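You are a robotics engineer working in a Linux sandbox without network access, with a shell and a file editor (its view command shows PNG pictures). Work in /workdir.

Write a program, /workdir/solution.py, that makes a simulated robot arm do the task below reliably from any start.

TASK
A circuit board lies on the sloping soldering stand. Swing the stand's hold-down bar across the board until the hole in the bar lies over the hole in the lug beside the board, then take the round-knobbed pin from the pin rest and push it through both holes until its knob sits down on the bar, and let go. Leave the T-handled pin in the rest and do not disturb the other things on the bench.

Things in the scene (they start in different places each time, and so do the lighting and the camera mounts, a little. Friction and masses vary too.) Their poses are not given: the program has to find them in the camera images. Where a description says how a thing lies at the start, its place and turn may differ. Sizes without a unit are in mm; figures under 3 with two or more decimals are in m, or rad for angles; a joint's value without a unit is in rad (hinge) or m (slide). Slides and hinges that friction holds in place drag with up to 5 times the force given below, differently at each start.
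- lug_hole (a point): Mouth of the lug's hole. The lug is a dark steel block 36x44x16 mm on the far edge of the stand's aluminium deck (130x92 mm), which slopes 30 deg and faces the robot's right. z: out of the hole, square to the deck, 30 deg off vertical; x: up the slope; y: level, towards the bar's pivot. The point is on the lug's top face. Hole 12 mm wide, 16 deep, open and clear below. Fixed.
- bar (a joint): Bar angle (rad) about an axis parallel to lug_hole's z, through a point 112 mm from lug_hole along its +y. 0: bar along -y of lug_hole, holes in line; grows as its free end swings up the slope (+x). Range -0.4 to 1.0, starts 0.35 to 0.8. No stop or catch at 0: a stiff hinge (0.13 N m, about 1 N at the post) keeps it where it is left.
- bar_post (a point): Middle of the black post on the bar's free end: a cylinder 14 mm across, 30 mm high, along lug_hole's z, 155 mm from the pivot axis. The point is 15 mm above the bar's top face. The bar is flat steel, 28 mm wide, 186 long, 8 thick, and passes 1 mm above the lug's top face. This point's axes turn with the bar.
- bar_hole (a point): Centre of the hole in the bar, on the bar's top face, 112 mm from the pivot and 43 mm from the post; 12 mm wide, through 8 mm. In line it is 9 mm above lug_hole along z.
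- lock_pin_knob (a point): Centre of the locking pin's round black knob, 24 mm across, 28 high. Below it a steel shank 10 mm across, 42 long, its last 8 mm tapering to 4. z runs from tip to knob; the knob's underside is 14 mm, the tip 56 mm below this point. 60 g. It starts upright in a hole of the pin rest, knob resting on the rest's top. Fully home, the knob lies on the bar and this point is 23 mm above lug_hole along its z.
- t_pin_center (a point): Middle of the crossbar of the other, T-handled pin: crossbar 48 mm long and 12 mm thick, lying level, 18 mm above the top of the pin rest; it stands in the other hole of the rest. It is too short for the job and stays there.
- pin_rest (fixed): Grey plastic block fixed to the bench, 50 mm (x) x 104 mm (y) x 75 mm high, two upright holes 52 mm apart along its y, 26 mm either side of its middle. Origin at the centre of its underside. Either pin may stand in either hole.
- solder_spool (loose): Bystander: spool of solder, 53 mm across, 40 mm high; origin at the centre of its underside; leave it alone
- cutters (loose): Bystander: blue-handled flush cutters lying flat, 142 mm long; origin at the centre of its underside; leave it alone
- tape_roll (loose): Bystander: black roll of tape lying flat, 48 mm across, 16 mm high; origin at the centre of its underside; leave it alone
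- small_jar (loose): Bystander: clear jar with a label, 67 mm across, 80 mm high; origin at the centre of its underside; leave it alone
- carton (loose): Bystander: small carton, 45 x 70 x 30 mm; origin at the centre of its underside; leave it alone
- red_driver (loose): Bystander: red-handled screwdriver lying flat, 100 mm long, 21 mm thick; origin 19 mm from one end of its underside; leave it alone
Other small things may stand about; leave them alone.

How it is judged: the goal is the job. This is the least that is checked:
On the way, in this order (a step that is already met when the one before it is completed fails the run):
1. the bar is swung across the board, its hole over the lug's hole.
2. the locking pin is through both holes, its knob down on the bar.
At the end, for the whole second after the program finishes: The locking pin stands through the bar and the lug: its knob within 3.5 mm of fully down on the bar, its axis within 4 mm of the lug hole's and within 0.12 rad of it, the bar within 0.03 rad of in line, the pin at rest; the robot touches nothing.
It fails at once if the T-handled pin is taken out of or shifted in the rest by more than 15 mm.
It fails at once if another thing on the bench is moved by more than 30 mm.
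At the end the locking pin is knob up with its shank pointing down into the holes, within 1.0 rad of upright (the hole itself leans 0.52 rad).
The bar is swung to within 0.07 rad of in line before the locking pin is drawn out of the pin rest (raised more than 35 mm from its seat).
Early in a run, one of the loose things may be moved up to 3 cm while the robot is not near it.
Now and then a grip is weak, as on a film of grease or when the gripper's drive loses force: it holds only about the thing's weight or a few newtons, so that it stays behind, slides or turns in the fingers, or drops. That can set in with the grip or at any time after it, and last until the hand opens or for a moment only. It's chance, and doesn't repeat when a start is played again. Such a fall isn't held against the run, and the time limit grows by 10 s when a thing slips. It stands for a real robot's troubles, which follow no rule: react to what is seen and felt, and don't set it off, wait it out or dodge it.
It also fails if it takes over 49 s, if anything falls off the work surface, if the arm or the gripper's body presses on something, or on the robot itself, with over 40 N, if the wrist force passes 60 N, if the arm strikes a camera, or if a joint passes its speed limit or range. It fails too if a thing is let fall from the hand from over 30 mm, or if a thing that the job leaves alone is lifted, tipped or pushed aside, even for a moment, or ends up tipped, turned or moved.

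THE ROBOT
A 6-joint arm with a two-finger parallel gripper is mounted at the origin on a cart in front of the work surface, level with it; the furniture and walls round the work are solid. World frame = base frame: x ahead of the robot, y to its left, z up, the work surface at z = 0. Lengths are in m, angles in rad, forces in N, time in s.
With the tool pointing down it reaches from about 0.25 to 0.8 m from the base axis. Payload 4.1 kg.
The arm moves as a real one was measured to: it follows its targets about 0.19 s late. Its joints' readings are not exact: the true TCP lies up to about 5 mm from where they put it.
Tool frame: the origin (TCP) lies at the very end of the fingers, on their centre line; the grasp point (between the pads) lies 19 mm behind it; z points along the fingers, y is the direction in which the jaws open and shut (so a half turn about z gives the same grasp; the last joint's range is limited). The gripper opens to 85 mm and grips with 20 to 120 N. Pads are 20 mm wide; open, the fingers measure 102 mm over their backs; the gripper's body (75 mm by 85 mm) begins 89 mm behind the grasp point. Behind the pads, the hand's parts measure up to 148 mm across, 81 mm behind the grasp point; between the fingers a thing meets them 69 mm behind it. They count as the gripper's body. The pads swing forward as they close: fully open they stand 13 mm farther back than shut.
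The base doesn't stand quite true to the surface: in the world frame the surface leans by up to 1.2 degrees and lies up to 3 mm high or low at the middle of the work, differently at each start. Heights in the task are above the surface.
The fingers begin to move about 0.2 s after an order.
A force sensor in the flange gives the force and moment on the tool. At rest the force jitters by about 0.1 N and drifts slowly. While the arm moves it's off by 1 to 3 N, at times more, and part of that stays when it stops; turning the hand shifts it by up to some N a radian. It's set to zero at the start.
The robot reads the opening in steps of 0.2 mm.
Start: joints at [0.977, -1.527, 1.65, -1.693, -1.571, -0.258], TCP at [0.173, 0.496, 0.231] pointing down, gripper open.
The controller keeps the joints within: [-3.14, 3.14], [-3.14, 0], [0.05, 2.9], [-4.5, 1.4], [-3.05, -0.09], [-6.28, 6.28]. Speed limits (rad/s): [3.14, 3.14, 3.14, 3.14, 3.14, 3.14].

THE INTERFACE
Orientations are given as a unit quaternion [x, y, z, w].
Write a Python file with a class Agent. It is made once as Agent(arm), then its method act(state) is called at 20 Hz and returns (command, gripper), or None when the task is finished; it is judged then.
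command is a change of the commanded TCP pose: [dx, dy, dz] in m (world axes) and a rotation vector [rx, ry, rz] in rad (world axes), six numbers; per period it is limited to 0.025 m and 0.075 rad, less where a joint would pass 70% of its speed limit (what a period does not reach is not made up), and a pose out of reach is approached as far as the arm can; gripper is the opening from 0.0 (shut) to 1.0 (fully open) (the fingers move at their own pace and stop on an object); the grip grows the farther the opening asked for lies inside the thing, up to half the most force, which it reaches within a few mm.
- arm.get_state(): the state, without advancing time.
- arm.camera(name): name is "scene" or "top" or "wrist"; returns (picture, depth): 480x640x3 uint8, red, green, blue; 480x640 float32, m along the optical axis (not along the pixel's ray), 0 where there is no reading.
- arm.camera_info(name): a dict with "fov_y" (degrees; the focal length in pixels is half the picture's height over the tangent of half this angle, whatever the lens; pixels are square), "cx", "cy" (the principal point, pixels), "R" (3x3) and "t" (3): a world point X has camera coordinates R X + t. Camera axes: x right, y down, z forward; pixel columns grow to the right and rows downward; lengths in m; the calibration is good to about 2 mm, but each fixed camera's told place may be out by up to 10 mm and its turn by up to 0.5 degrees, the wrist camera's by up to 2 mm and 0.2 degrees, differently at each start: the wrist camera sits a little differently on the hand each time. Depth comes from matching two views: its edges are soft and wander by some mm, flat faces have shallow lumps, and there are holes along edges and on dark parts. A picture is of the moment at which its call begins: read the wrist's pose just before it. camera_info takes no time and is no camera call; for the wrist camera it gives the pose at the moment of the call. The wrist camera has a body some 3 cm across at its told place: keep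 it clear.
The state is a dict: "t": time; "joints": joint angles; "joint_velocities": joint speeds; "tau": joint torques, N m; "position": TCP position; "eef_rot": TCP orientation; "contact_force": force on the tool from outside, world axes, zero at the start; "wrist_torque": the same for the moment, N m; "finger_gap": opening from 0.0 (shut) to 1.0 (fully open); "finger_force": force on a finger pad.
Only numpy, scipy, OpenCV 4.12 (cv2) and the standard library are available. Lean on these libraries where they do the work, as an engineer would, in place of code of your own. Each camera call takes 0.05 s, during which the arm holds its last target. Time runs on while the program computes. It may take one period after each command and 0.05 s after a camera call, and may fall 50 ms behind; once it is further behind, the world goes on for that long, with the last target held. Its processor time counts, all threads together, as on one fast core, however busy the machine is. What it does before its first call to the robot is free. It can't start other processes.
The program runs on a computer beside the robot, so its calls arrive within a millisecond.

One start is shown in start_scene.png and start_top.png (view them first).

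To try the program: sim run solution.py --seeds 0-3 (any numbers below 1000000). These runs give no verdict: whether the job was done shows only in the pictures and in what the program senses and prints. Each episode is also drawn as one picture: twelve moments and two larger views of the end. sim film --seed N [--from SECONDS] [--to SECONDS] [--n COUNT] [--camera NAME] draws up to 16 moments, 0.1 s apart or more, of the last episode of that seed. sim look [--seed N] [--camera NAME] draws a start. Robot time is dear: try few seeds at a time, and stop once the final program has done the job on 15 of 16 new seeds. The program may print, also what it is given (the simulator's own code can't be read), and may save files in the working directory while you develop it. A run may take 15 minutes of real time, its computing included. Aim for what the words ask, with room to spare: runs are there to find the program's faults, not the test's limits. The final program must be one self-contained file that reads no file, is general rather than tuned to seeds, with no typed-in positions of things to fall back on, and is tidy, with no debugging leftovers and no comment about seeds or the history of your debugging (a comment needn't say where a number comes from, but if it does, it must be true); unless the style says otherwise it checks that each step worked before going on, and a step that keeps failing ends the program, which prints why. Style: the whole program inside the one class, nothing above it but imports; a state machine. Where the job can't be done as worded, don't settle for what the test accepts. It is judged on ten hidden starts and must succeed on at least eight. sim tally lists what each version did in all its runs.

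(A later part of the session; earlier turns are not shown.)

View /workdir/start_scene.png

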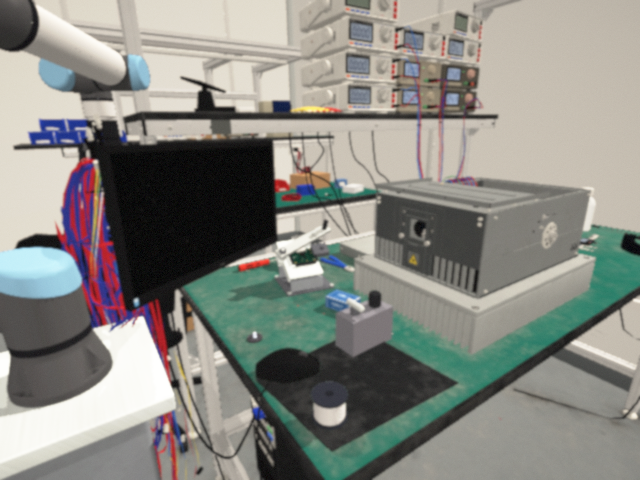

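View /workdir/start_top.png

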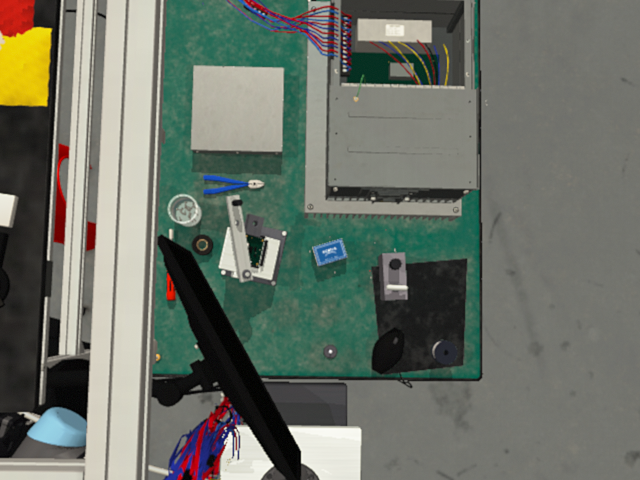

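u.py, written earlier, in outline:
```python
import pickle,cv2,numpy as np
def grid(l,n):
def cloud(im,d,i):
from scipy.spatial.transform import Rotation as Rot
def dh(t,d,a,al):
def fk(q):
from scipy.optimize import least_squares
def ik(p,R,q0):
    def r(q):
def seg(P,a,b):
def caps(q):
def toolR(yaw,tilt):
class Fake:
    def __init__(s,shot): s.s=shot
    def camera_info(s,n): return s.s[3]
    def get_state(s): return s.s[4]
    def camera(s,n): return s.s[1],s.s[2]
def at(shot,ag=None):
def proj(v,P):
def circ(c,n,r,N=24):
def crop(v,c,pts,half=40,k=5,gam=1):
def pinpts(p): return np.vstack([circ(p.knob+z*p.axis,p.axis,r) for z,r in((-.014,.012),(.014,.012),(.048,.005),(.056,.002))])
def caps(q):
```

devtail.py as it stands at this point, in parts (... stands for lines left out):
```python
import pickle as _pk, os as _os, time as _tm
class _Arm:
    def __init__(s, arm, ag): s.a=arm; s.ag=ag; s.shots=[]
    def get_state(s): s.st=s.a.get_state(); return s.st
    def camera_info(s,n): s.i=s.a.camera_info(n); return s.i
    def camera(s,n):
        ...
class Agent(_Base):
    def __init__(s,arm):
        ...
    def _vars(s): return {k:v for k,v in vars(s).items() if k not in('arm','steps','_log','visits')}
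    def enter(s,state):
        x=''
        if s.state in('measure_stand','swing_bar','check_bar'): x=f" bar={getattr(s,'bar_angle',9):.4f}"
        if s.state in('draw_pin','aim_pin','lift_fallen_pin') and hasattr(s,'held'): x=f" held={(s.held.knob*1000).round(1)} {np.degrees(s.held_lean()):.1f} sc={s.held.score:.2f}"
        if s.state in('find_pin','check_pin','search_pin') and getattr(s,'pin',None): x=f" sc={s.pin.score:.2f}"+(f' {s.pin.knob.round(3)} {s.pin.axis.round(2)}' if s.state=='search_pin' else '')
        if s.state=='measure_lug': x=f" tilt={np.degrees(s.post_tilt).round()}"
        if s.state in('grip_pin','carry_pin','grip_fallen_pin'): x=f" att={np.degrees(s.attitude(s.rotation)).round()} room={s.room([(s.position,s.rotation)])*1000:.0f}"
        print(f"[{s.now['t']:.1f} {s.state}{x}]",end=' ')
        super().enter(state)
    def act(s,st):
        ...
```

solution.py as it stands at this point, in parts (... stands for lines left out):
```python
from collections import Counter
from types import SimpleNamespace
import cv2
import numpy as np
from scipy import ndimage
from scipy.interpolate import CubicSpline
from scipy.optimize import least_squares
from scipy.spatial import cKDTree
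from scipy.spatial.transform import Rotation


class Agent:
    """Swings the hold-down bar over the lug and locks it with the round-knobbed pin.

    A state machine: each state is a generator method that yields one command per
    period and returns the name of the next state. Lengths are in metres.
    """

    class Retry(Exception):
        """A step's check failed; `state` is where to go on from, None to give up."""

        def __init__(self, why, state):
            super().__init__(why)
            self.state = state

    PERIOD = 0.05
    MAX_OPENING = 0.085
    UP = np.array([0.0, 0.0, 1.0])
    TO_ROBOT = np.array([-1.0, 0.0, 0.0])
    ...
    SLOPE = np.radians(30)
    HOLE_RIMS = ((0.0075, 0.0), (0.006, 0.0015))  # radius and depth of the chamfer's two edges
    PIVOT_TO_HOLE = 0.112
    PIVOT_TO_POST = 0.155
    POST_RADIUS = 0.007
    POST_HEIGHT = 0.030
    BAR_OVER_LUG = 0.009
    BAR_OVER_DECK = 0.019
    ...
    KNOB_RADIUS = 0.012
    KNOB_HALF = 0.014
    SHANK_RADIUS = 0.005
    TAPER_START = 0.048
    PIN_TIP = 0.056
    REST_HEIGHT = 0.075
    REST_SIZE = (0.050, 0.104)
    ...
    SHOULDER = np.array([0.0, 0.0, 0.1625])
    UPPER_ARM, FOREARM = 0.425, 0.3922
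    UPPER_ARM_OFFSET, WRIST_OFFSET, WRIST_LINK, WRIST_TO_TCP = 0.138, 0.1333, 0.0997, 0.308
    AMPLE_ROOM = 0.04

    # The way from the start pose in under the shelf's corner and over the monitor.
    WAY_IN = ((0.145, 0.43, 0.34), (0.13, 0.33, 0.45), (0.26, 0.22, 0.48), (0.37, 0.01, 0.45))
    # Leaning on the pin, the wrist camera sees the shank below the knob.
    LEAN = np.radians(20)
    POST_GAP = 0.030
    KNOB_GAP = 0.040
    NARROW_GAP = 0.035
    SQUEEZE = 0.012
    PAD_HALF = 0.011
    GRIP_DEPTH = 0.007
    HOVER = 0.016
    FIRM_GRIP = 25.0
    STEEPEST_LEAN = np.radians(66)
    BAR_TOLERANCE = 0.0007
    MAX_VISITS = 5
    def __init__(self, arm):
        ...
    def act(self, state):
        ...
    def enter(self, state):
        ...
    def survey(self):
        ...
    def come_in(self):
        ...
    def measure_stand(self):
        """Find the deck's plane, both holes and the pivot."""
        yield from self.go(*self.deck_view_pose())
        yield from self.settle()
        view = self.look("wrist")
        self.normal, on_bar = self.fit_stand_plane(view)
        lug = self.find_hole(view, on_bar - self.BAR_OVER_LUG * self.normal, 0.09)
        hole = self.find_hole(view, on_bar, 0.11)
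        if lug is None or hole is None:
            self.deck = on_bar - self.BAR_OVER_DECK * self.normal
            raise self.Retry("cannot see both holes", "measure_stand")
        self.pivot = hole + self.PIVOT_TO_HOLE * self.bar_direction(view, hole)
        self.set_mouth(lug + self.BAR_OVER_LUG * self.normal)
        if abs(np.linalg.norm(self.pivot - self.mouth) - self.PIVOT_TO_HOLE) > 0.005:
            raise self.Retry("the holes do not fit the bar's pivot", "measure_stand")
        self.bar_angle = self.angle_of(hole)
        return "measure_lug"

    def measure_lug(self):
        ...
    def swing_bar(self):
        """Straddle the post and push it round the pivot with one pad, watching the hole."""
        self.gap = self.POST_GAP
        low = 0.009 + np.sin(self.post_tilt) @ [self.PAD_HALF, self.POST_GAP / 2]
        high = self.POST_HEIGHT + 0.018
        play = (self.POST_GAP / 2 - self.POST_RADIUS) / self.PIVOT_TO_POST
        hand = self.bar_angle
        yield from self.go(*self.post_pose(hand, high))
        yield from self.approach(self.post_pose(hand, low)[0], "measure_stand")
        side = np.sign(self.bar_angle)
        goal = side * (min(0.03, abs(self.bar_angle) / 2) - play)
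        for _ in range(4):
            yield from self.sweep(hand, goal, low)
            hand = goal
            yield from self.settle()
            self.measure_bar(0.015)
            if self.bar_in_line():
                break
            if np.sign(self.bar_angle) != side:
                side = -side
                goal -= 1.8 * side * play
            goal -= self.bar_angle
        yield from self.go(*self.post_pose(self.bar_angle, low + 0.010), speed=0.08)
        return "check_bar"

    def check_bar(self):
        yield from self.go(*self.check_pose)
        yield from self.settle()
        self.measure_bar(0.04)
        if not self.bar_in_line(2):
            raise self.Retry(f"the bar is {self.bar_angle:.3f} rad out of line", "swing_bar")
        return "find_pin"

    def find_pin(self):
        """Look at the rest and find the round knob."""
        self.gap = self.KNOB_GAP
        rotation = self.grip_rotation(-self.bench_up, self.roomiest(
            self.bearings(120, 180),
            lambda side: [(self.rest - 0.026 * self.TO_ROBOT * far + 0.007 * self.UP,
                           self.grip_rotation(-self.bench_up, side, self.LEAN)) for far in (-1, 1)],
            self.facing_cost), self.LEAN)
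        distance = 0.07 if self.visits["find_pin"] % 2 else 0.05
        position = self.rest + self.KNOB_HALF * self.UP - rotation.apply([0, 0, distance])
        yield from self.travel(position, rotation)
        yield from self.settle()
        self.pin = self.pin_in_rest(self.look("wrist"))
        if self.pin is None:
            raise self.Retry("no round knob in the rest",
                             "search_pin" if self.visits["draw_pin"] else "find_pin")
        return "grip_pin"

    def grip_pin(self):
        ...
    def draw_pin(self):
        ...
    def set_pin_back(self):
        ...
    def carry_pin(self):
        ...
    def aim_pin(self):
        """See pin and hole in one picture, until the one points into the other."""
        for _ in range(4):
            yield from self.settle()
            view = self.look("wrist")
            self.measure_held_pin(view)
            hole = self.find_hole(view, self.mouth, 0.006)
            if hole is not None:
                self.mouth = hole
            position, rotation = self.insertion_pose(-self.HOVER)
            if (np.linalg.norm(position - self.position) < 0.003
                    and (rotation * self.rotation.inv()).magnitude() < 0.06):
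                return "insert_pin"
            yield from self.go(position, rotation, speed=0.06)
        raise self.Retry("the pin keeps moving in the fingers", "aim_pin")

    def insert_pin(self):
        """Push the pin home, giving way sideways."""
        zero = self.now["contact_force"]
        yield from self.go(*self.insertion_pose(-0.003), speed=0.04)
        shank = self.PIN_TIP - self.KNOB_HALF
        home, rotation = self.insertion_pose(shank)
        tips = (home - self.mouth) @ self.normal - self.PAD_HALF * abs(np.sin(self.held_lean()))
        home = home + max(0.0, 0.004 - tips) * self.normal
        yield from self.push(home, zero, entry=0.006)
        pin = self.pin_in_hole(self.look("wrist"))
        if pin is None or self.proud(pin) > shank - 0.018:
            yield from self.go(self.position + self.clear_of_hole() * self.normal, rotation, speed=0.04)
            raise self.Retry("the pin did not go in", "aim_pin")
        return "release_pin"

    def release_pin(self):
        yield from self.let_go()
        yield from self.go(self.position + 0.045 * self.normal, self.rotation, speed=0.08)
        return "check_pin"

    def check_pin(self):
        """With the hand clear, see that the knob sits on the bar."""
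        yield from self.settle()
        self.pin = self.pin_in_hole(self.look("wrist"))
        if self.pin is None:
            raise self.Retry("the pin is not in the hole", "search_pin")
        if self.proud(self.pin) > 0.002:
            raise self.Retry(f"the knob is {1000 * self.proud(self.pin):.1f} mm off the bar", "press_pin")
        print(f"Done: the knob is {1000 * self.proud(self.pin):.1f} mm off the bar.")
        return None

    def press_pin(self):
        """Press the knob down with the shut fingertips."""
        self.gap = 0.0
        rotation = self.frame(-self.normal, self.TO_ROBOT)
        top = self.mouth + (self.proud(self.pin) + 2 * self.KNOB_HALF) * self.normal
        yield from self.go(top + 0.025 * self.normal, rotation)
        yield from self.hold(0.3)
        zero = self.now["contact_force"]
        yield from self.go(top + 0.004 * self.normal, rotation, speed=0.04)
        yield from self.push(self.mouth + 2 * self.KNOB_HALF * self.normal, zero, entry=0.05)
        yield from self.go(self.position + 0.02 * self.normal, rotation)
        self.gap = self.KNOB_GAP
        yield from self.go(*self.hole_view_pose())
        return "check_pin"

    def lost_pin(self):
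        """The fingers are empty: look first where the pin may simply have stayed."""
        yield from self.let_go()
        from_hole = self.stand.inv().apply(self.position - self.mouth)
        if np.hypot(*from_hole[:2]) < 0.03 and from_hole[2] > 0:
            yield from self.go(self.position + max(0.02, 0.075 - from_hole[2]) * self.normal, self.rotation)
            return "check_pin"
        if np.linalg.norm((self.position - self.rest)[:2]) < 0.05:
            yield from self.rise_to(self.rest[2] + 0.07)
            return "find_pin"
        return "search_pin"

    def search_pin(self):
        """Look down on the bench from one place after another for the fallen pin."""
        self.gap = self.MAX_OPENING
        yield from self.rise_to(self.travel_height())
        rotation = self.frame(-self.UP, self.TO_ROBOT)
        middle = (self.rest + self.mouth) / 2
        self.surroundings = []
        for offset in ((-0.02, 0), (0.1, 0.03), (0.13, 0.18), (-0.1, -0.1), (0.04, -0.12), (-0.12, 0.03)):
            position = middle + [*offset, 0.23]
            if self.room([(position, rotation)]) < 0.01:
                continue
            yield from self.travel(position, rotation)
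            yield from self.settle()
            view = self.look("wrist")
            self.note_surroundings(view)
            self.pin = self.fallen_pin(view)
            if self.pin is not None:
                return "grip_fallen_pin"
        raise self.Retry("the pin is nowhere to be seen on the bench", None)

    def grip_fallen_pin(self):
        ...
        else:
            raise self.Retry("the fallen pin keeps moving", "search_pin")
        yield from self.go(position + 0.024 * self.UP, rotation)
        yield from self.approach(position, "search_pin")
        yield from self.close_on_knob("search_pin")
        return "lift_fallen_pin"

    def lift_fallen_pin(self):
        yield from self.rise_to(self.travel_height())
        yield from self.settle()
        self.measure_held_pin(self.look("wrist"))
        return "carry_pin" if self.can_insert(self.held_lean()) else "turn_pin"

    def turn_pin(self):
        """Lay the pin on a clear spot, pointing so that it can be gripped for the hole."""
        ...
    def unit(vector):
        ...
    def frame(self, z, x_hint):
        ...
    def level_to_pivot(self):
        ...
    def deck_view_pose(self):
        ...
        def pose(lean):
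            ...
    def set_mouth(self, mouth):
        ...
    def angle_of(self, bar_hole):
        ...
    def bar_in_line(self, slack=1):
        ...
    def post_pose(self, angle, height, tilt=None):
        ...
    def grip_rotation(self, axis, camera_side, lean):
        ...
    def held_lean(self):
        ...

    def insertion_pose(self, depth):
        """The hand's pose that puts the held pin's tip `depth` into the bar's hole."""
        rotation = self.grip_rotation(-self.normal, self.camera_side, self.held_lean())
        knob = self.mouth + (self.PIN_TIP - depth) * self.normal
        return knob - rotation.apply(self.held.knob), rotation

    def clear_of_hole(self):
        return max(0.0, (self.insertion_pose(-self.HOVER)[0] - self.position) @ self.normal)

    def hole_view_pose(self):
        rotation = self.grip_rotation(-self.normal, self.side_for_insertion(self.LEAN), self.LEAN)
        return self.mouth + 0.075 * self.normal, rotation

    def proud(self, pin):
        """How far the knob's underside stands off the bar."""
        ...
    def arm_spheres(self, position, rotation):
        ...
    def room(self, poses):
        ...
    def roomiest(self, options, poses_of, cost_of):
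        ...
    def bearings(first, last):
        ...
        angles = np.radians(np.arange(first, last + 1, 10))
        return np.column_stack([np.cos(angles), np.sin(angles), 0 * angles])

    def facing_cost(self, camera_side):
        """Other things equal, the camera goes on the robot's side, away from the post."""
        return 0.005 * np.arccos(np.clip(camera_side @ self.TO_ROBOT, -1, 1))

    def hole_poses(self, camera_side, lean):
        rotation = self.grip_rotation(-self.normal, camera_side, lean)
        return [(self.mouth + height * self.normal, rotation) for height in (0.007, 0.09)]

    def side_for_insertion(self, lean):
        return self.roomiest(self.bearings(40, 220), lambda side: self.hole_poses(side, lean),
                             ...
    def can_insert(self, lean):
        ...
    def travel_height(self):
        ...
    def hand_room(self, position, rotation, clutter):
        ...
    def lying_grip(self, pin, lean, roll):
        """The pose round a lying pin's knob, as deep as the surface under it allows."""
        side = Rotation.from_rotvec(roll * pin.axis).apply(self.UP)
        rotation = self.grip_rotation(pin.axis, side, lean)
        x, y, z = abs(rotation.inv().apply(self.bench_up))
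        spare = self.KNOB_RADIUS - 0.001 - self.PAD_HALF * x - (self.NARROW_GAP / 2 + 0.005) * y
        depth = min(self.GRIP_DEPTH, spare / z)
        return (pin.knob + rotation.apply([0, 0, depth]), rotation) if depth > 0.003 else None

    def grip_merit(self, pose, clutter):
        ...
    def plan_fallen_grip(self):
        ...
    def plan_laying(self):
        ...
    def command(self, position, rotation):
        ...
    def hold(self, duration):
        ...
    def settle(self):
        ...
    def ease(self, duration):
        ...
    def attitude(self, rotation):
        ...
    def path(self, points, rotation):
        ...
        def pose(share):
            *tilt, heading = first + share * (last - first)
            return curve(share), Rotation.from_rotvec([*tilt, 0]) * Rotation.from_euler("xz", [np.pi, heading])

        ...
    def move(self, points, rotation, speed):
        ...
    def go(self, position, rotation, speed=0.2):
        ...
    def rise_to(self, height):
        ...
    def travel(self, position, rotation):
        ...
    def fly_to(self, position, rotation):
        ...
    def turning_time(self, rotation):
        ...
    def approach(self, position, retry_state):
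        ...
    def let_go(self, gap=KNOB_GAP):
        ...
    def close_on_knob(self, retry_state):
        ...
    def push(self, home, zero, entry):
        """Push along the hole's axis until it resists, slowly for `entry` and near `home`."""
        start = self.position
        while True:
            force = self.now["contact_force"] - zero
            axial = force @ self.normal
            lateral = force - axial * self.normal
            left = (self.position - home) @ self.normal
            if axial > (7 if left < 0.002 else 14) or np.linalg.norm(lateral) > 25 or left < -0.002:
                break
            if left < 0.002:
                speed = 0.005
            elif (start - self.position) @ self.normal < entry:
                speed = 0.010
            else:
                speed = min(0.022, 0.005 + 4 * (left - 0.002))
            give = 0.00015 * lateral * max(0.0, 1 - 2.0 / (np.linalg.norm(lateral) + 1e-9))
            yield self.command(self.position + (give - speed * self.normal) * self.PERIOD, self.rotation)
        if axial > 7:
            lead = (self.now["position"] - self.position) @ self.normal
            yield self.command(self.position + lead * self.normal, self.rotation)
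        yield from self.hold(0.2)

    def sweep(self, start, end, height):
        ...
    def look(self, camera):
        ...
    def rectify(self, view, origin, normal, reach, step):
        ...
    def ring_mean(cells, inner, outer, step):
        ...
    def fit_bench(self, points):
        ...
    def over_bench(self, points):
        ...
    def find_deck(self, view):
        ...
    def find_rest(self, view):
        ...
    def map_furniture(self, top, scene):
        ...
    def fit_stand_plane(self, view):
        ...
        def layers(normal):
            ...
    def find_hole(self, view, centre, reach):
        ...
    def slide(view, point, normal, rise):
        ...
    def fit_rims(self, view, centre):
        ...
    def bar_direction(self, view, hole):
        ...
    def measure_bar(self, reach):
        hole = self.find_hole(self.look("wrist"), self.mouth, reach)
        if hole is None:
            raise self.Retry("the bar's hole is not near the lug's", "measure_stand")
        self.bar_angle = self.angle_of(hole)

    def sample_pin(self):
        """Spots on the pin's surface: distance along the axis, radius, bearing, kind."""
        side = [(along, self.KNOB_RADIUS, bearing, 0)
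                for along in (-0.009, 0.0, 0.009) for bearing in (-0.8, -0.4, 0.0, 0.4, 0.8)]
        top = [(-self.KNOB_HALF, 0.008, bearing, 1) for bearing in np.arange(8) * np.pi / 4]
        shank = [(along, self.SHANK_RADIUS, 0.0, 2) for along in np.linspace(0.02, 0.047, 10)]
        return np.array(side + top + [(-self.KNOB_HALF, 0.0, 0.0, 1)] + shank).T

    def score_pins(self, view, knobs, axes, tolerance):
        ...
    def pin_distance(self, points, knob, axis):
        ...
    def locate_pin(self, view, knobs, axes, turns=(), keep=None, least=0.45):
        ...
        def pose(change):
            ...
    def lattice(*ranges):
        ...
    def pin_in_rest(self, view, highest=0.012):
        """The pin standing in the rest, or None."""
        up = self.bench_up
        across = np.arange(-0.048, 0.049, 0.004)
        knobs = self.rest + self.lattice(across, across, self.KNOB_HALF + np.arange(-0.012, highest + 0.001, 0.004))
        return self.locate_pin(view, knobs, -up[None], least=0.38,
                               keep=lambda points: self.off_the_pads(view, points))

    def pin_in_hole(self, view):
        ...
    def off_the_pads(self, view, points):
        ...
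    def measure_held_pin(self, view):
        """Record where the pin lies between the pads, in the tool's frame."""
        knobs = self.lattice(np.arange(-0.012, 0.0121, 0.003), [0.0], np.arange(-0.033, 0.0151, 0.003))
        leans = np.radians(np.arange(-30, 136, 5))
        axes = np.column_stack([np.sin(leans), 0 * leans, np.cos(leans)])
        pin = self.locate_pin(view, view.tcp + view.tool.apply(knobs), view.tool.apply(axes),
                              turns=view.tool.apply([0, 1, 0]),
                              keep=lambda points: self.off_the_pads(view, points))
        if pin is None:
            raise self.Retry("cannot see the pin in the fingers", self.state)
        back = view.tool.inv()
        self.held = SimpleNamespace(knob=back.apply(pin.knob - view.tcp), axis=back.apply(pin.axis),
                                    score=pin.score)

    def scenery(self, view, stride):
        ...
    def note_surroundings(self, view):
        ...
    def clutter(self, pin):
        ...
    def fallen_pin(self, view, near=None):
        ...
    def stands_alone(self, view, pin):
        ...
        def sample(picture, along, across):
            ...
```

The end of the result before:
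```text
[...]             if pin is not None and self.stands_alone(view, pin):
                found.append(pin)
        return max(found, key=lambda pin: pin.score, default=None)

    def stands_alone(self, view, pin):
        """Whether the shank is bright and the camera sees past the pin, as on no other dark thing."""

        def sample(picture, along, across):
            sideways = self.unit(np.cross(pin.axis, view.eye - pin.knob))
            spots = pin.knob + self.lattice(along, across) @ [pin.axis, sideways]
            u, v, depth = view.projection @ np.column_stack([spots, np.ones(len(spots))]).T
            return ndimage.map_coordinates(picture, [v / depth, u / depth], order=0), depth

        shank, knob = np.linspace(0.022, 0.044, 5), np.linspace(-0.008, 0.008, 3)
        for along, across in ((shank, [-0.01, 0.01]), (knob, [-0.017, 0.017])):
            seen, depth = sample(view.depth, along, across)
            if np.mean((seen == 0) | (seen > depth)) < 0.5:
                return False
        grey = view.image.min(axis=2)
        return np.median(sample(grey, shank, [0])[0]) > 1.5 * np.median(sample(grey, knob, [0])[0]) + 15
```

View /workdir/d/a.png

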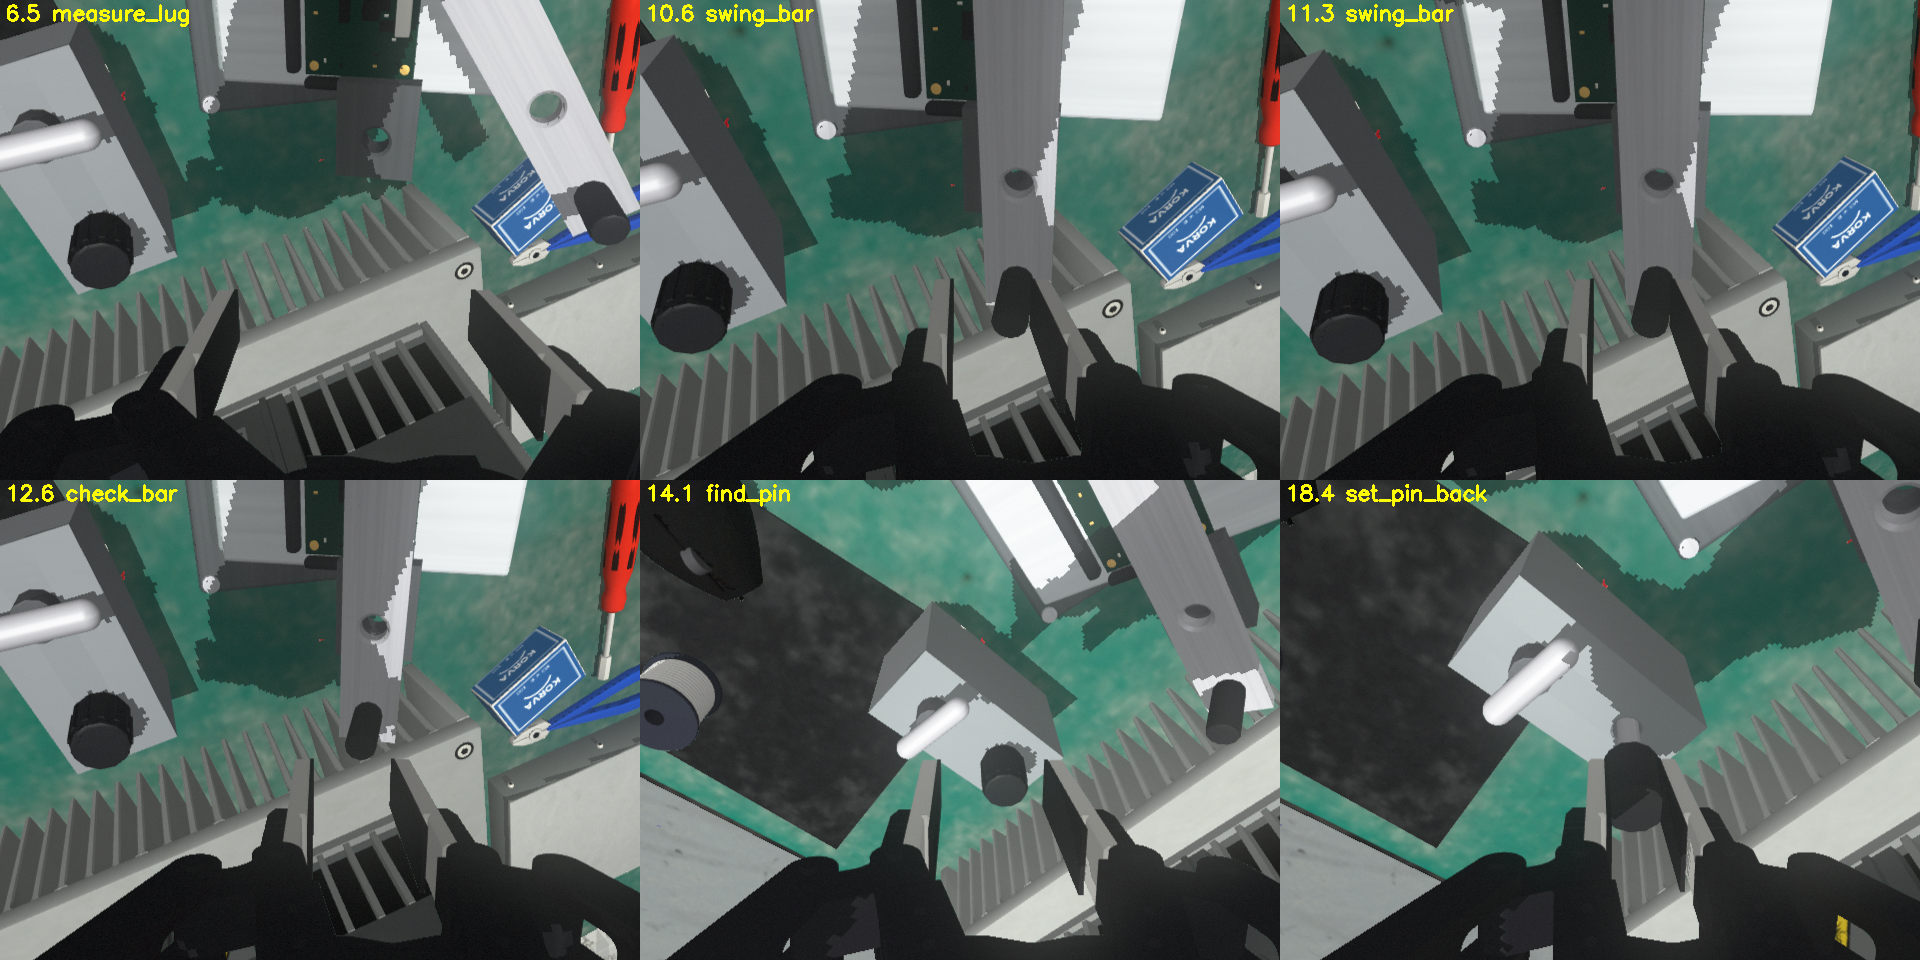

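```bash
cd /workdir; python3 - <<'E'
s=open('solution.py').read()
def rep(a,b,n=1):
    global s
    assert a in s,a
    s=s.replace(a,b,n)
def between(a,b,new):
    global s
    i=s.index(a);j=s.index(b,i) if b else len(s);s=s[:i]+new+s[j:]
rep('''    period and returns the name of the next state. Lengths are in metres.
''','''    period and returns the name of the next state. Lengths are in metres.

        survey > come_in > measure_stand > measure_lug > swing_bar > check_bar > find_pin
        > grip_pin > draw_pin > carry_pin > aim_pin > insert_pin > release_pin > check_pin

    A failed check leads back to an earlier state or to one of the remedies: set_pin_back,
    press_pin, and lost_pin > search_pin > grip_fallen_pin > lift_fallen_pin (> turn_pin).
''')
between("    # Leaning on the pin","    def act(",'''
    LEAN = np.radians(20)            # hand to pin, so that the camera sees the shank
    STEEPEST_LEAN = np.radians(66)   # beyond this the hand comes too near the deck
    POST_GAP = 0.030                 # openings: round the post,
    KNOB_GAP = 0.040                 # round the standing knob,
    NARROW_GAP = 0.035               # round the lying knob,
    SQUEEZE = 0.012                  # and the one asked for to grip it
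    PAD_HALF = 0.011
    GRIP_DEPTH = 0.007               # fingertips past the knob's centre
    FIRM_GRIP = 25.0                 # N on a pad
    HOVER = 0.016                    # pin's tip over the bar while aiming
    BAR_TOLERANCE = 0.0007           # between the two holes
    MAX_VISITS = 5

    def __init__(self, arm):
        self.arm = arm
        self.state = "survey"
        self.steps = self.survey()
        self.visits = Counter()
        self.pin_samples = self.sample_pin()

        # The latest reading, and what is commanded.
        self.now = None
        self.position = self.rotation = None
        self.gap = self.MAX_OPENING
        self.holding = False

        # What has been seen.
        self.bench_up = self.bench_level = self.furniture = None
        self.surroundings = []
        self.deck = self.normal = self.pivot = self.mouth = self.stand = self.bar_angle = None
        self.rest = self.pin = self.held = None

        # What has been chosen.
        self.post_tilt = self.check_pose = self.grip_position = self.camera_side = None

''')
rep('''            self.deck = on_bar - self.BAR_OVER_DECK * self.normal
''','')
rep('''self.post_pose(hand, low)[0], "measure_stand")''','''self.post_pose(hand, low)[0], "check_bar")''')
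rep('''"the bar's hole is not near the lug's", "measure_stand")''','''"cannot see the bar's hole", "check_bar")''')
rep('''    def check_bar(self):
''','''    def check_bar(self):
        """With the hand clear, see that the holes are in line."""
''')
rep("self.measure_bar(0.04)","self.measure_bar(0.1)")
rep("rotation.apply([0, 0, distance])","rotation.apply([0.018, 0, distance])")
rep('''        rotation = self.grip_rotation(-self.bench_up, self.roomiest(
            self.bearings(120, 180),
            lambda side: [(self.rest - 0.026 * self.TO_ROBOT * far + 0.007 * self.UP,
                           self.grip_rotation(-self.bench_up, side, self.LEAN)) for far in (-1, 1)],
            self.facing_cost), self.LEAN)
''','''        rotation = self.grip_rotation(-self.bench_up, self.side_for_rest(), self.LEAN)
''')
rep('''    def hole_poses''','''    def side_for_rest(self):
        """The camera's side that leaves room at either end of the rest."""

        def poses(side):
            rotation = self.grip_rotation(-self.bench_up, side, self.LEAN)
            return [(self.rest + [ahead, 0, 0.007], rotation) for ahead in (-0.026, 0.026)]

        return self.roomiest(self.bearings(120, 180), poses, self.facing_cost)

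    def hole_poses''')
rep('''            if (np.linalg.norm(position - self.position) < 0.003
                    and (rotation * self.rotation.inv()).magnitude() < 0.06):
''','''            aside = np.linalg.norm(np.cross(position - self.position, self.normal))
            if aside < 0.003 and (rotation * self.rotation.inv()).magnitude() < 0.06:
''')
rep("(7 if left < 0.002 else 14)","(7 if left < 0.002 else 12)")
rep('''            yield from self.go(self.position + self.clear_of_hole() * self.normal, rotation, speed=0.04)
''','''            back = max(0.0, (self.insertion_pose(-self.HOVER)[0] - self.position) @ self.normal)
            yield from self.go(self.position + back * self.normal, rotation, speed=0.04)
''')
between("    def clear_of_hole","    def hole_view_pose","")
rep('''    def release_pin(self):
''','''    def release_pin(self):
        """Open the fingers and back off along the hole's axis."""
''')
rep('''    def lift_fallen_pin(self):
''','''    def lift_fallen_pin(self):
        """Lift the pin and see whether it can go into the hole as it is held."""
''')
rep('''        if self.proud(self.pin) > 0.002:
            raise self.Retry(f"the knob is {1000 * self.proud(self.pin):.1f} mm off the bar", "press_pin")
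        print(f"Done: the knob is {1000 * self.proud(self.pin):.1f} mm off the bar.")
''','''        proud = self.proud(self.pin)
        if proud > 0.002:
            raise self.Retry(f"the knob is {1000 * proud:.1f} mm off the bar", "press_pin")
        print(f"Done: the pin is home (measured gap under the knob {1000 * proud:.1f} mm).")
''')
rep('''        rotation = self.frame(-self.normal, self.TO_ROBOT)
        top = self.mouth + (self.proud(self.pin) + 2 * self.KNOB_HALF) * self.normal
''','''        top = self.mouth + (self.proud(self.pin) + 2 * self.KNOB_HALF) * self.normal
        rotation = self.post_pose(0.0, 0.0, self.post_tilt / 2)[1]
''')
rep("self.go(top + 0.004 * self.normal","self.go(top + 0.007 * self.normal")
rep('''            yield from self.go(self.position + max(0.02, 0.075 - from_hole[2]) * self.normal, self.rotation)
''','''            back = max(0.02, 0.075 - from_hole[2])
            yield from self.go(self.position + back * self.normal, self.rotation)
''')
rep('''        for offset in ((-0.02, 0), (0.1, 0.03), (0.13, 0.18), (-0.1, -0.1), (0.04, -0.12), (-0.12, 0.03)):
''','''        offsets = ((-0.02, 0), (0.1, 0.03), (0.13, 0.18), (-0.1, -0.1), (0.04, -0.12), (-0.12, 0.03))
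        for offset in offsets:
''')
rep('''        knobs = self.rest + self.lattice(across, across, self.KNOB_HALF + np.arange(-0.012, highest + 0.001, 0.004))
''','''        heights = self.KNOB_HALF + np.arange(-0.012, highest + 0.001, 0.004)
        knobs = self.rest + self.lattice(across, across, heights)
''')
rep('''            return curve(share), Rotation.from_rotvec([*tilt, 0]) * Rotation.from_euler("xz", [np.pi, heading])
''','''            upright = Rotation.from_euler("xz", [np.pi, heading])
            return curve(share), Rotation.from_rotvec([*tilt, 0]) * upright
''')
rep('''SimpleNamespace(knob=back.apply(pin.knob - view.tcp), axis=back.apply(pin.axis),
                                    score=pin.score)''','''SimpleNamespace(knob=back.apply(pin.knob - view.tcp), axis=back.apply(pin.axis))''')
rep('''distance along the axis, radius, bearing, kind."""''','''distance along the axis, radius, bearing, and kind.

        The kinds are 0 for the knob's side, 1 for its top and 2 for the shank.
        """''')
rep('''        x, y, z = abs(rotation.inv()''','''        x, y, z = abs(rotation.inv()''')
open('solution.py','w').write(s)
d=open('devtail.py').read().replace(' sc={s.held.score:.2f}','').replace("hasattr(s,'held')","s.held").replace("getattr(s,'bar_angle',9)","(s.bar_angle or 0)")
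open('devtail.py','w').write(d)
E
awk 'length>108{print FILENAME":"FNR}' solution.py; python3 - <<'E'
from u import *
import glob
from scipy.spatial import cKDTree
for f in sorted(glob.glob('d/run_*'))[5:]:
    S,log=pickle.load(open(f,'rb'));s=[x for x in S if x[5]=='check_bar'][0];ag,v=at(s)
    old=ag.bar_angle;ag.measure_bar(.1)
    post=ag.mouth+ag.stand.apply(np.vstack([ag.lattice([-.007,0,.007],[-.05,-.043,-.036],[0,.015,.03]),ag.lattice([-.014,.014],np.arange(-.057,.1,.005),[0])]))
    T=cKDTree(post)
    print(f[-8:],round(ag.bar_angle,4),round(min(ag.hand_room(st['position'],Rot.from_quat(st['eef_rot']),T) for st,*_,n in log if n in('grip_pin','draw_pin'))*1000,0),end=' | ')
E
sed -n 355,560p solution.py
```

```text
1924.pkl 0.0007 inf | 1926.pkl -0.0001 inf | 1923.pkl -0.0 inf | 1928.pkl 0.0017 inf | 2106.pkl 0.0003 inf | 2105.pkl 0.0025 inf | 2108.pkl -0.0 inf | 2104.pkl -0.0012 inf | 2305.pkl -0.0001 41.0 | 2324.pkl 0.0002 inf |         rotation = self.frame(-self.UP, self.TO_ROBOT)
        middle = (self.rest + self.mouth) / 2
        self.surroundings = []
        offsets = ((-0.02, 0), (0.1, 0.03), (0.13, 0.18), (-0.1, -0.1), (0.04, -0.12), (-0.12, 0.03))
        for offset in offsets:
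            position = middle + [*offset, 0.23]
            if self.room([(position, rotation)]) < 0.01:
                continue
            yield from self.travel(position, rotation)
            yield from self.settle()
            view = self.look("wrist")
            self.note_surroundings(view)
            self.pin = self.fallen_pin(view)
            if self.pin is not None:
                return "grip_fallen_pin"
        raise self.Retry("the pin is nowhere to be seen on the bench", None)

    def grip_fallen_pin(self):
        """Grip the lying pin by its knob, from a side on which the hand has room."""
        self.gap = self.NARROW_GAP
        for _ in range(3):
            position, rotation = self.plan_fallen_grip()
            ready = position + 0.02 * self.UP - rotation.apply([0, 0, 0.03])
            if (np.linalg.norm(ready - self.position) < 0.012
                    and (rotation * self.rotation.inv()).magnitude() < 0.25):
                break
            yield from self.fly_to(ready, rotation)
            yield from self.settle()
            view = self.look("wrist")
            self.note_surroundings(view)
            self.pin = self.fallen_pin(view, near=self.pin.knob)
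            if self.pin is None:
                raise self.Retry("the fallen pin is not where it was", "search_pin")
        else:
            raise self.Retry("the fallen pin keeps moving", "search_pin")
        yield from self.go(position + 0.024 * self.UP, rotation)
        yield from self.approach(position, "search_pin")
        yield from self.close_on_knob("search_pin")
        return "lift_fallen_pin"

    def lift_fallen_pin(self):
        """Lift the pin and see whether it can go into the hole as it is held."""
        yield from self.rise_to(self.travel_height())
        yield from self.settle()
        self.measure_held_pin(self.look("wrist"))
        return "carry_pin" if self.can_insert(self.held_lean()) else "turn_pin"

    def turn_pin(self):
        """Lay the pin on a clear spot, pointing so that it can be gripped for the hole."""
        laid, position, rotation = self.plan_laying()
        yield from self.fly_to(position + 0.005 * self.UP, rotation)
        yield from self.settle()
        zero = self.now["contact_force"]
        for _ in range(22):
            if (self.now["contact_force"] - zero)[2] > 2.5:
                break
            yield self.command(self.position - 0.0004 * self.UP, rotation)
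        yield from self.let_go(self.NARROW_GAP)
        yield from self.go(self.position + 0.04 * self.UP, rotation)
        self.pin = laid
        return "grip_fallen_pin"

    # ---------------------------------------------------------------- geometry

    @staticmethod
    def unit(vector):
        return vector / np.linalg.norm(vector)

    def frame(self, z, x_hint):
        """The rotation with the given z axis and its x axis nearest to the hint."""
        z = self.unit(z)
        y = self.unit(np.cross(z, x_hint))
        return Rotation.from_matrix(np.column_stack([np.cross(y, z), y, z]))

    def level_to_pivot(self):
        return self.unit(np.cross(self.normal, self.UP))

    def deck_view_pose(self):
        """A pose from which the wrist camera sees the whole stand, nearly square on."""
        level = self.level_to_pivot()
        target = self.deck + 0.035 * np.cross(level, self.normal) - 0.055 * level

        def pose(lean):
            rotation = self.grip_rotation(-self.normal, level, lean)
            return target - rotation.apply([0, 0, 0.135]), rotation

        return pose(self.roomiest(np.radians([0, 6, 12]), lambda lean: [pose(lean)],
                                  lambda lean: 0.03 * lean))

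    def set_mouth(self, mouth):
        """Record where the bar's hole is when in line, and the stand's axes from it."""
        self.mouth = mouth
        self.stand = self.frame(self.normal, np.cross(self.pivot - mouth, self.normal))

    def angle_of(self, bar_hole):
        x, y, _ = self.stand.inv().apply(bar_hole - self.pivot)
        return np.arctan2(x, -y)

    def bar_in_line(self, slack=1):
        return abs(self.bar_angle) * self.PIVOT_TO_HOLE < slack * self.BAR_TOLERANCE

    def post_pose(self, angle, height, tilt=None):
        """The hand round the post at a bar angle, its tips at a height over the bar.

        The hand is tilted from the post's axis towards the pivot and up the slope.
        """
        to_pivot, up_slope = np.tan(self.post_tilt if tilt is None else tilt)
        outward = self.stand.apply([np.sin(angle), -np.cos(angle), 0])
        position = self.pivot + self.PIVOT_TO_POST * outward + height * self.normal
        back = self.normal - to_pivot * outward + up_slope * np.cross(self.normal, outward)
        return position, self.frame(-back, -outward)

    def grip_rotation(self, axis, camera_side, lean):
        """The hand leaning by `lean` from a pin's axis (knob to tip) to the camera's side."""
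        return self.frame(axis, camera_side) * Rotation.from_rotvec([0, -lean, 0])

    def held_lean(self):
        return np.arctan2(self.held.axis[0], self.held.axis[2])

    def insertion_pose(self, depth):
        """The hand's pose that puts the held pin's tip `depth` into the bar's hole."""
        rotation = self.grip_rotation(-self.normal, self.camera_side, self.held_lean())
        knob = self.mouth + (self.PIN_TIP - depth) * self.normal
        return knob - rotation.apply(self.held.knob), rotation

    def hole_view_pose(self):
        rotation = self.grip_rotation(-self.normal, self.side_for_insertion(self.LEAN), self.LEAN)
        return self.mouth + 0.075 * self.normal, rotation

    def proud(self, pin):
        """How far the knob's underside stands off the bar."""
        return (pin.knob - self.mouth) @ self.normal - self.KNOB_HALF

    # --------------------------------------------------------------- clearance

    def arm_spheres(self, position, rotation):
        """Centres and radii of spheres that fill the arm and the hand's body; None if out of reach."""
        tool = rotation.as_matrix()
        wrist = position - self.WRIST_TO_TCP * tool[:, 2]
        radius = np.hypot(*wrist[:2])
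        if radius < 0.22:
            return None
        pan = np.arctan2(wrist[1], wrist[0]) - np.arcsin(self.WRIST_OFFSET / radius)
        ahead, left = np.array([[np.cos(pan), np.sin(pan), 0], [-np.sin(pan), np.cos(pan), 0]])
        knuckle = wrist - self.WRIST_LINK * self.unit(np.cross(tool[:, 2], left))
        end = knuckle - self.WRIST_OFFSET * left
        span = end - self.SHOULDER
        length = np.linalg.norm(span)
        if length > 0.78 or abs(tool[:, 2] @ left) > 0.93:
            return None
        lift = np.arctan2(span[2], span @ ahead) + np.arccos(
            (self.UPPER_ARM ** 2 + length ** 2 - self.FOREARM ** 2) / (2 * self.UPPER_ARM * length))
        elbow = self.SHOULDER + self.UPPER_ARM * (np.cos(lift) * ahead + np.sin(lift) * self.UP)
        palm, knuckle_a, knuckle_b, camera = position + np.array(
            [[0, 0, -0.14], [0, -0.045, -0.1], [0, 0.045, -0.1], [0.069, -0.013, -0.19]]) @ tool.T
        offset = self.UPPER_ARM_OFFSET * left
        links = ((self.SHOULDER + offset, elbow + offset, 0.052, 14), (elbow, end, 0.04, 12),
                 (end, knuckle, 0.042, 4), (knuckle, wrist, 0.042, 4), (wrist, palm, 0.042, 6),
                 (knuckle_a, knuckle_b, 0.024, 4), (camera, camera, 0.025, 1))
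        return (np.vstack([np.linspace(a, b, count) for a, b, _, count in links]),
                np.concatenate([np.full(count, size) for _, _, size, count in links]))

    def room(self, poses):
        """The least distance of the arm from the furniture in any of the poses."""
        arms = [self.arm_spheres(*pose) for pose in poses]
        if any(arm is None for arm in arms):
            return -1.0
        centres, radii = map(np.concatenate, zip(*arms))
        distances = self.furniture.query(centres, distance_upper_bound=0.1)[0]
        return min(self.AMPLE_ROOM, (distances - radii).min())

    def roomiest(self, options, poses_of, cost_of):
        """The option whose poses leave the most room, less its cost."""
        return max(options, key=lambda option: self.room(poses_of(option)) - cost_of(option))

    @staticmethod
    def bearings(first, last):
        """Level directions 10 degrees apart."""
        angles = np.radians(np.arange(first, last + 1, 10))
        return np.column_stack([np.cos(angles), np.sin(angles), 0 * angles])

    def facing_cost(self, camera_side):
        """Other things equal, the camera goes on the robot's side, away from the post."""
        return 0.005 * np.arccos(np.clip(camera_side @ self.TO_ROBOT, -1, 1))

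    def side_for_rest(self):
        """The camera's side that leaves room at either end of the rest."""

        def poses(side):
            rotation = self.grip_rotation(-self.bench_up, side, self.LEAN)
            return [(self.rest + [ahead, 0, 0.007], rotation) for ahead in (-0.026, 0.026)]

        return self.roomiest(self.bearings(120, 180), poses, self.facing_cost)

    def hole_poses(self, camera_side, lean):
        rotation = self.grip_rotation(-self.normal, camera_side, lean)
        return [(self.mouth + height * self.normal, rotation) for height in (0.007, 0.09)]

    def side_for_insertion(self, lean):
        return self.roomiest(self.bearings(40, 220), lambda side: self.hole_poses(side, lean),
                             self.facing_cost)

    def can_insert(self, lean):
        return (lean < self.STEEPEST_LEAN
                and self.room(self.hole_poses(self.side_for_insertion(lean), lean)) > 0.01)
```

```bash
cd /workdir; md5sum solution.py; sim run solution.py --seeds 1000-1003; sim run solution.py --seeds 1004-1007
```

```text
d8a7bd840ce7ec993294bdf724f44471  solution.py
seed 1000: ran (26.15 s, 0.05 s of it while the program computed)
  peaks (forces smoothed over 0.04 s; joint_speed as a share of its limit): {'wrist_N': 10.22, 'joint_speed': 0.56}
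  printed:
    Done: the pin is home (measured gap under the knob 0.2 mm).
seed 1001: ran (31.75 s)
  peaks (forces smoothed over 0.04 s; joint_speed as a share of its limit): {'wrist_N': 9.5, 'joint_speed': 0.59}
  printed:
    16.1 s, draw_pin: the grip has gone weak.
    Done: the pin is home (measured gap under the knob -0.2 mm).
seed 1002: ran (26.5 s)
  peaks (forces smoothed over 0.04 s; joint_speed as a share of its limit): {'wrist_N': 9.23, 'joint_speed': 0.56}
  printed:
    Done: the pin is home (measured gap under the knob 0.1 mm).
seed 1003: ran (27.1 s, 0.05 s of it while the program computed)
  peaks (forces smoothed over 0.04 s; joint_speed as a share of its limit): {'wrist_N': 10.47, 'joint_speed': 0.59}
  printed:
    Done: the pin is home (measured gap under the knob 0.2 mm).
seed 1000 drawn, picture: /workdir/pics/film_26_1000.png
seed 1001 drawn, picture: /workdir/pics/film_26_1001.png
seed 1002 drawn, picture: /workdir/pics/film_26_1002.png
seed 1003 drawn, picture: /workdir/pics/film_26_1003.png
4 run
seed 1004: ran (26.31 s, 0.06 s of it while the program computed)
  peaks (forces smoothed over 0.04 s; joint_speed as a share of its limit): {'wrist_N': 8.61, 'joint_speed': 0.56}
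  printed:
    Done: the pin is home (measured gap under the knob 0.1 mm).
seed 1005: ran (28.6 s, 0.05 s of it while the program computed)
  peaks (forces smoothed over 0.04 s; joint_speed as a share of its limit): {'wrist_N': 8.42, 'joint_speed': 0.56}
  printed:
    The grip is weak (1 N).
    Done: the pin is home (measured gap under the knob -0.3 mm).
seed 1006: ran (26.41 s, 0.06 s of it while the program computed)
  peaks (forces smoothed over 0.04 s; joint_speed as a share of its limit): {'wrist_N': 9.65, 'joint_speed': 0.56}
  printed:
    Done: the pin is home (measured gap under the knob 0.1 mm).
seed 1007: ran (27.3 s, 0.05 s of it while the program computed)
  peaks (forces smoothed over 0.04 s; joint_speed as a share of its limit): {'wrist_N': 5.08, 'joint_speed': 0.58}
  printed:
    Done: the pin is home (measured gap under the knob 0.1 mm).
seed 1004 drawn, picture: /workdir/pics/film_30_1004.png
seed 1005 drawn, picture: /workdir/pics/film_30_1005.png
seed 1006 drawn, picture: /workdir/pics/film_30_1006.png
seed 1007 drawn, picture: /workdir/pics/film_30_1007.png
4 run
```

```bash
cd /workdir; sim run solution.py --seeds 1008-1011; sim run solution.py --seeds 1012-1015; sim tally; python3 - <<'E'
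from u import *
import glob
L=[]
for s in range(1000,1016):
    im=cv2.imread(glob.glob(f'pics/film_*_{s}.png')[0]);a=np.hstack([im[775:1025,200:450],im[790:1040,770:1050]])
    a=((a/255.)**.65*255).astype(np.uint8);cv2.putText(a,str(s),(3,18),0,.6,(0,255,255),2);L.append(a)
cv2.imwrite('d/a.png',grid(L,4))
E
```

View /workdir/d/a.png

```text
seed 1008: ran (28.25 s, 0.05 s of it while the program computed)
  peaks (forces smoothed over 0.04 s; joint_speed as a share of its limit): {'wrist_N': 9.0, 'joint_speed': 0.59}
  printed:
    Done: the pin is home (measured gap under the knob 0.1 mm).
seed 1009: ran (26.61 s, 0.06 s of it while the program computed)
  peaks (forces smoothed over 0.04 s; joint_speed as a share of its limit): {'wrist_N': 9.87, 'joint_speed': 0.57}
  printed:
    Done: the pin is home (measured gap under the knob -0.2 mm).
seed 1010: ran (27.35 s, 0.05 s of it while the program computed)
  peaks (forces smoothed over 0.04 s; joint_speed as a share of its limit): {'wrist_N': 8.77, 'joint_speed': 0.6}
  printed:
    Done: the pin is home (measured gap under the knob 0.1 mm).
seed 1011: ran (25.35 s, 0.05 s of it while the program computed)
  peaks (forces smoothed over 0.04 s; joint_speed as a share of its limit): {'wrist_N': 9.98, 'joint_speed': 0.56}
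  printed:
    Done: the pin is home (measured gap under the knob 0.2 mm).
seed 1008 drawn, picture: /workdir/pics/film_34_1008.png
seed 1009 drawn, picture: /workdir/pics/film_34_1009.png
seed 1010 drawn, picture: /workdir/pics/film_34_1010.png
seed 1011 drawn, picture: /workdir/pics/film_34_1011.png
4 run
seed 1012: ran (26.95 s, 0.05 s of it while the program computed)
  peaks (forces smoothed over 0.04 s; joint_speed as a share of its limit): {'wrist_N': 10.16, 'joint_speed': 0.58}
  printed:
    Done: the pin is home (measured gap under the knob 0.2 mm).
seed 1013: ran (27.01 s, 0.06 s of it while the program computed)
  peaks (forces smoothed over 0.04 s; joint_speed as a share of its limit): {'wrist_N': 9.73, 'joint_speed': 0.59}
  printed:
    Done: the pin is home (measured gap under the knob 0.2 mm).
seed 1014: ran (27.85 s, 0.05 s of it while the program computed)
  peaks (forces smoothed over 0.04 s; joint_speed as a share of its limit): {'wrist_N': 8.41, 'joint_speed': 0.58}
  printed:
    Done: the pin is home (measured gap under the knob 0.2 mm).
seed 1015: ran (24.86 s, 0.06 s of it while the program computed)
  peaks (forces smoothed over 0.04 s; joint_speed as a share of its limit): {'wrist_N': 14.14, 'joint_speed': 0.56}
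  printed:
    Done: the pin is home (measured gap under the knob 0.0 mm).
seed 1012 drawn, picture: /workdir/pics/film_38_1012.png
seed 1013 drawn, picture: /workdir/pics/film_38_1013.png
seed 1014 drawn, picture: /workdir/pics/film_38_1014.png
seed 1015 drawn, picture: /workdir/pics/film_38_1015.png
4 run
version 1, cap.py: 6 runs, on seeds 0-5; peak wrist force 0 N, highest fall 0 mm, largest shift of a thing to be left alone 0 mm
version 2, ex.py: 1 runs, on seeds 3; peak wrist force 1 N, highest fall 0 mm, largest shift of a thing to be left alone 0 mm
version 3, dev.py: 1 runs, on seeds 1; peak wrist force 36 N, highest fall 0 mm, largest shift of a thing to be left alone 0 mm
version 4, dev.py: 4 runs, on seeds 2-5; peak wrist force 10 N, highest fall 0 mm, largest shift of a thing to be left alone 0 mm
version 5, drop.py: 4 runs, on seeds 6-9; peak wrist force 7 N, highest fall 437 mm, largest shift of a thing to be left alone 6 mm
version 6, drop.py: 4 runs, on seeds 10-13; peak wrist force 16 N, highest fall 114 mm, largest shift of a thing to be left alone 1 mm
version 7, fault_a.py: 1 runs, on seeds 14; peak wrist force 17 N, highest fall 1 mm, largest shift of a thing to be left alone 0 mm
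version 8, fault_b.py: 1 runs, on seeds 15; peak wrist force 11 N, highest fall 1 mm, largest shift of a thing to be left alone 0 mm
version 9, solution.py as it stands: 16 runs, on seeds 1000-1015; peak wrist force 14 N, highest fall 0 mm, largest shift of a thing to be left alone 0 mm
```

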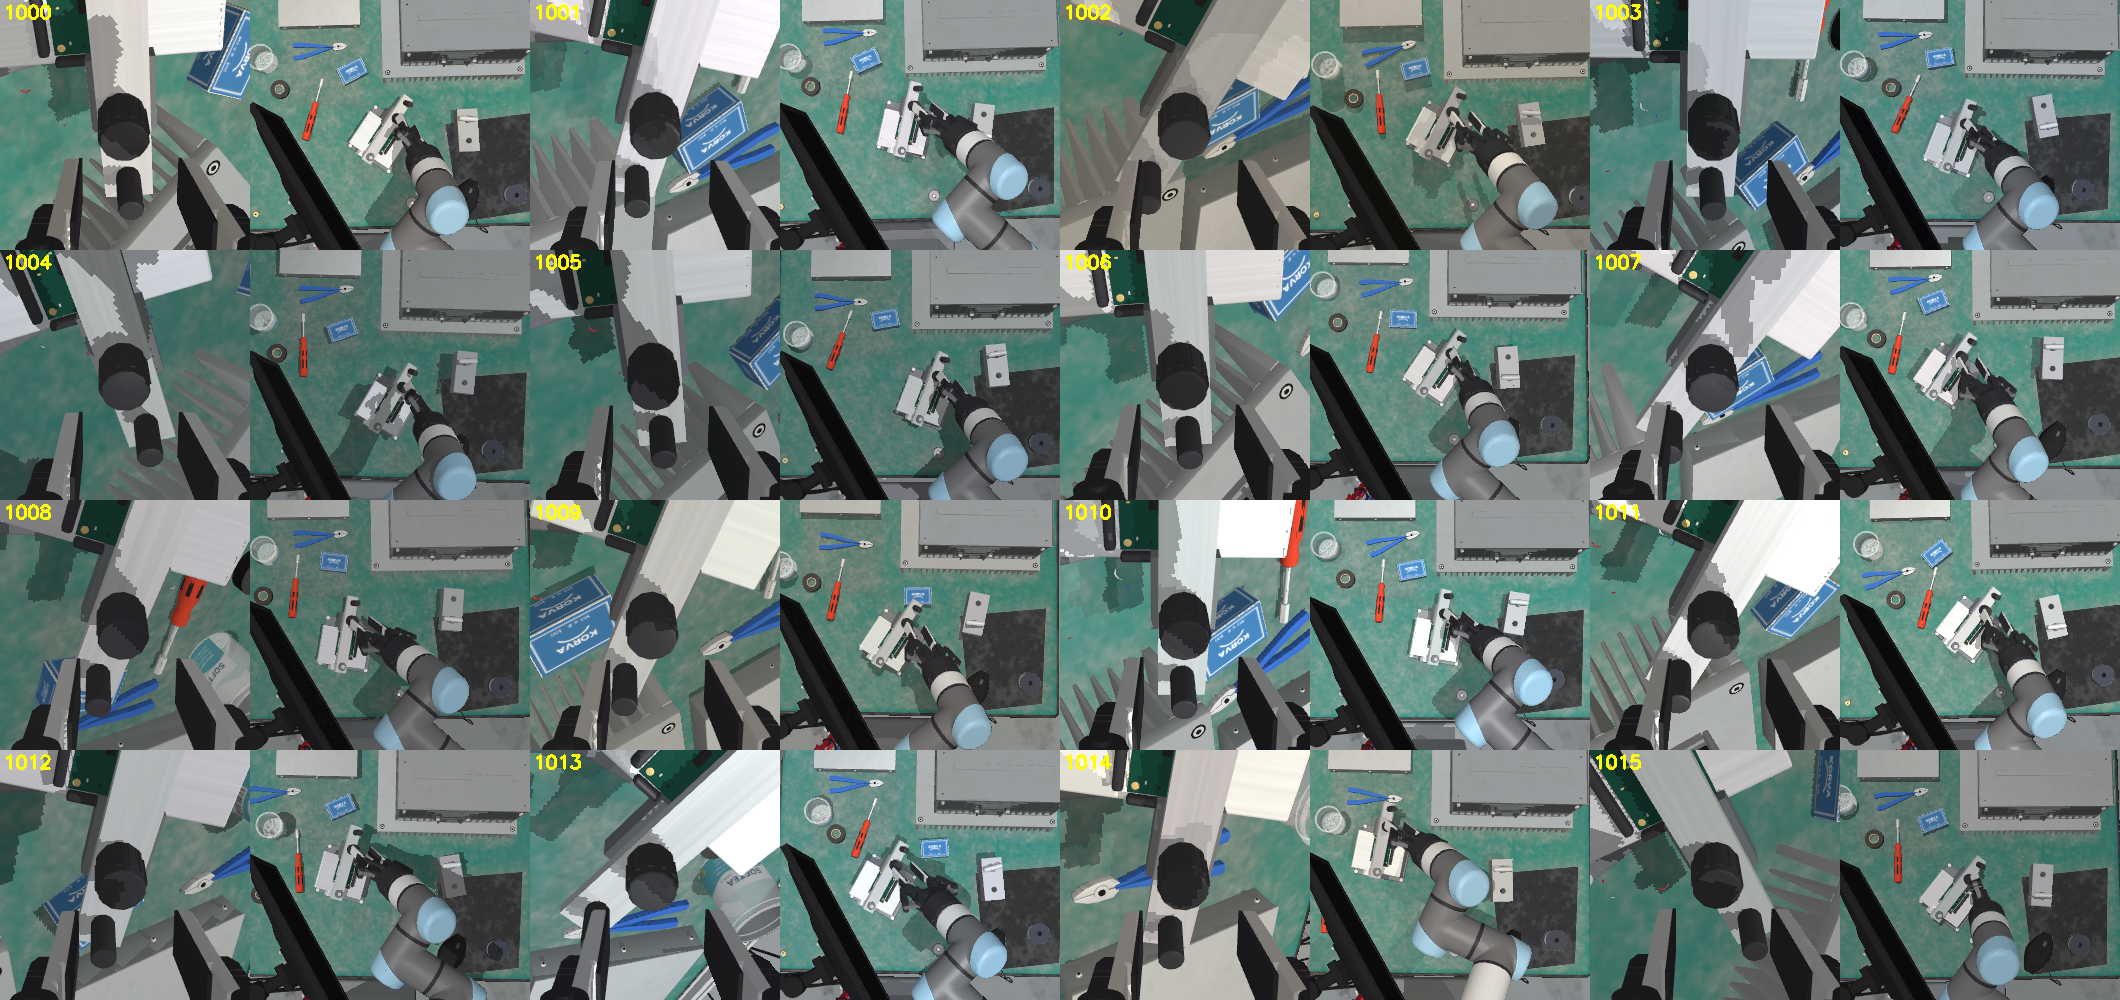

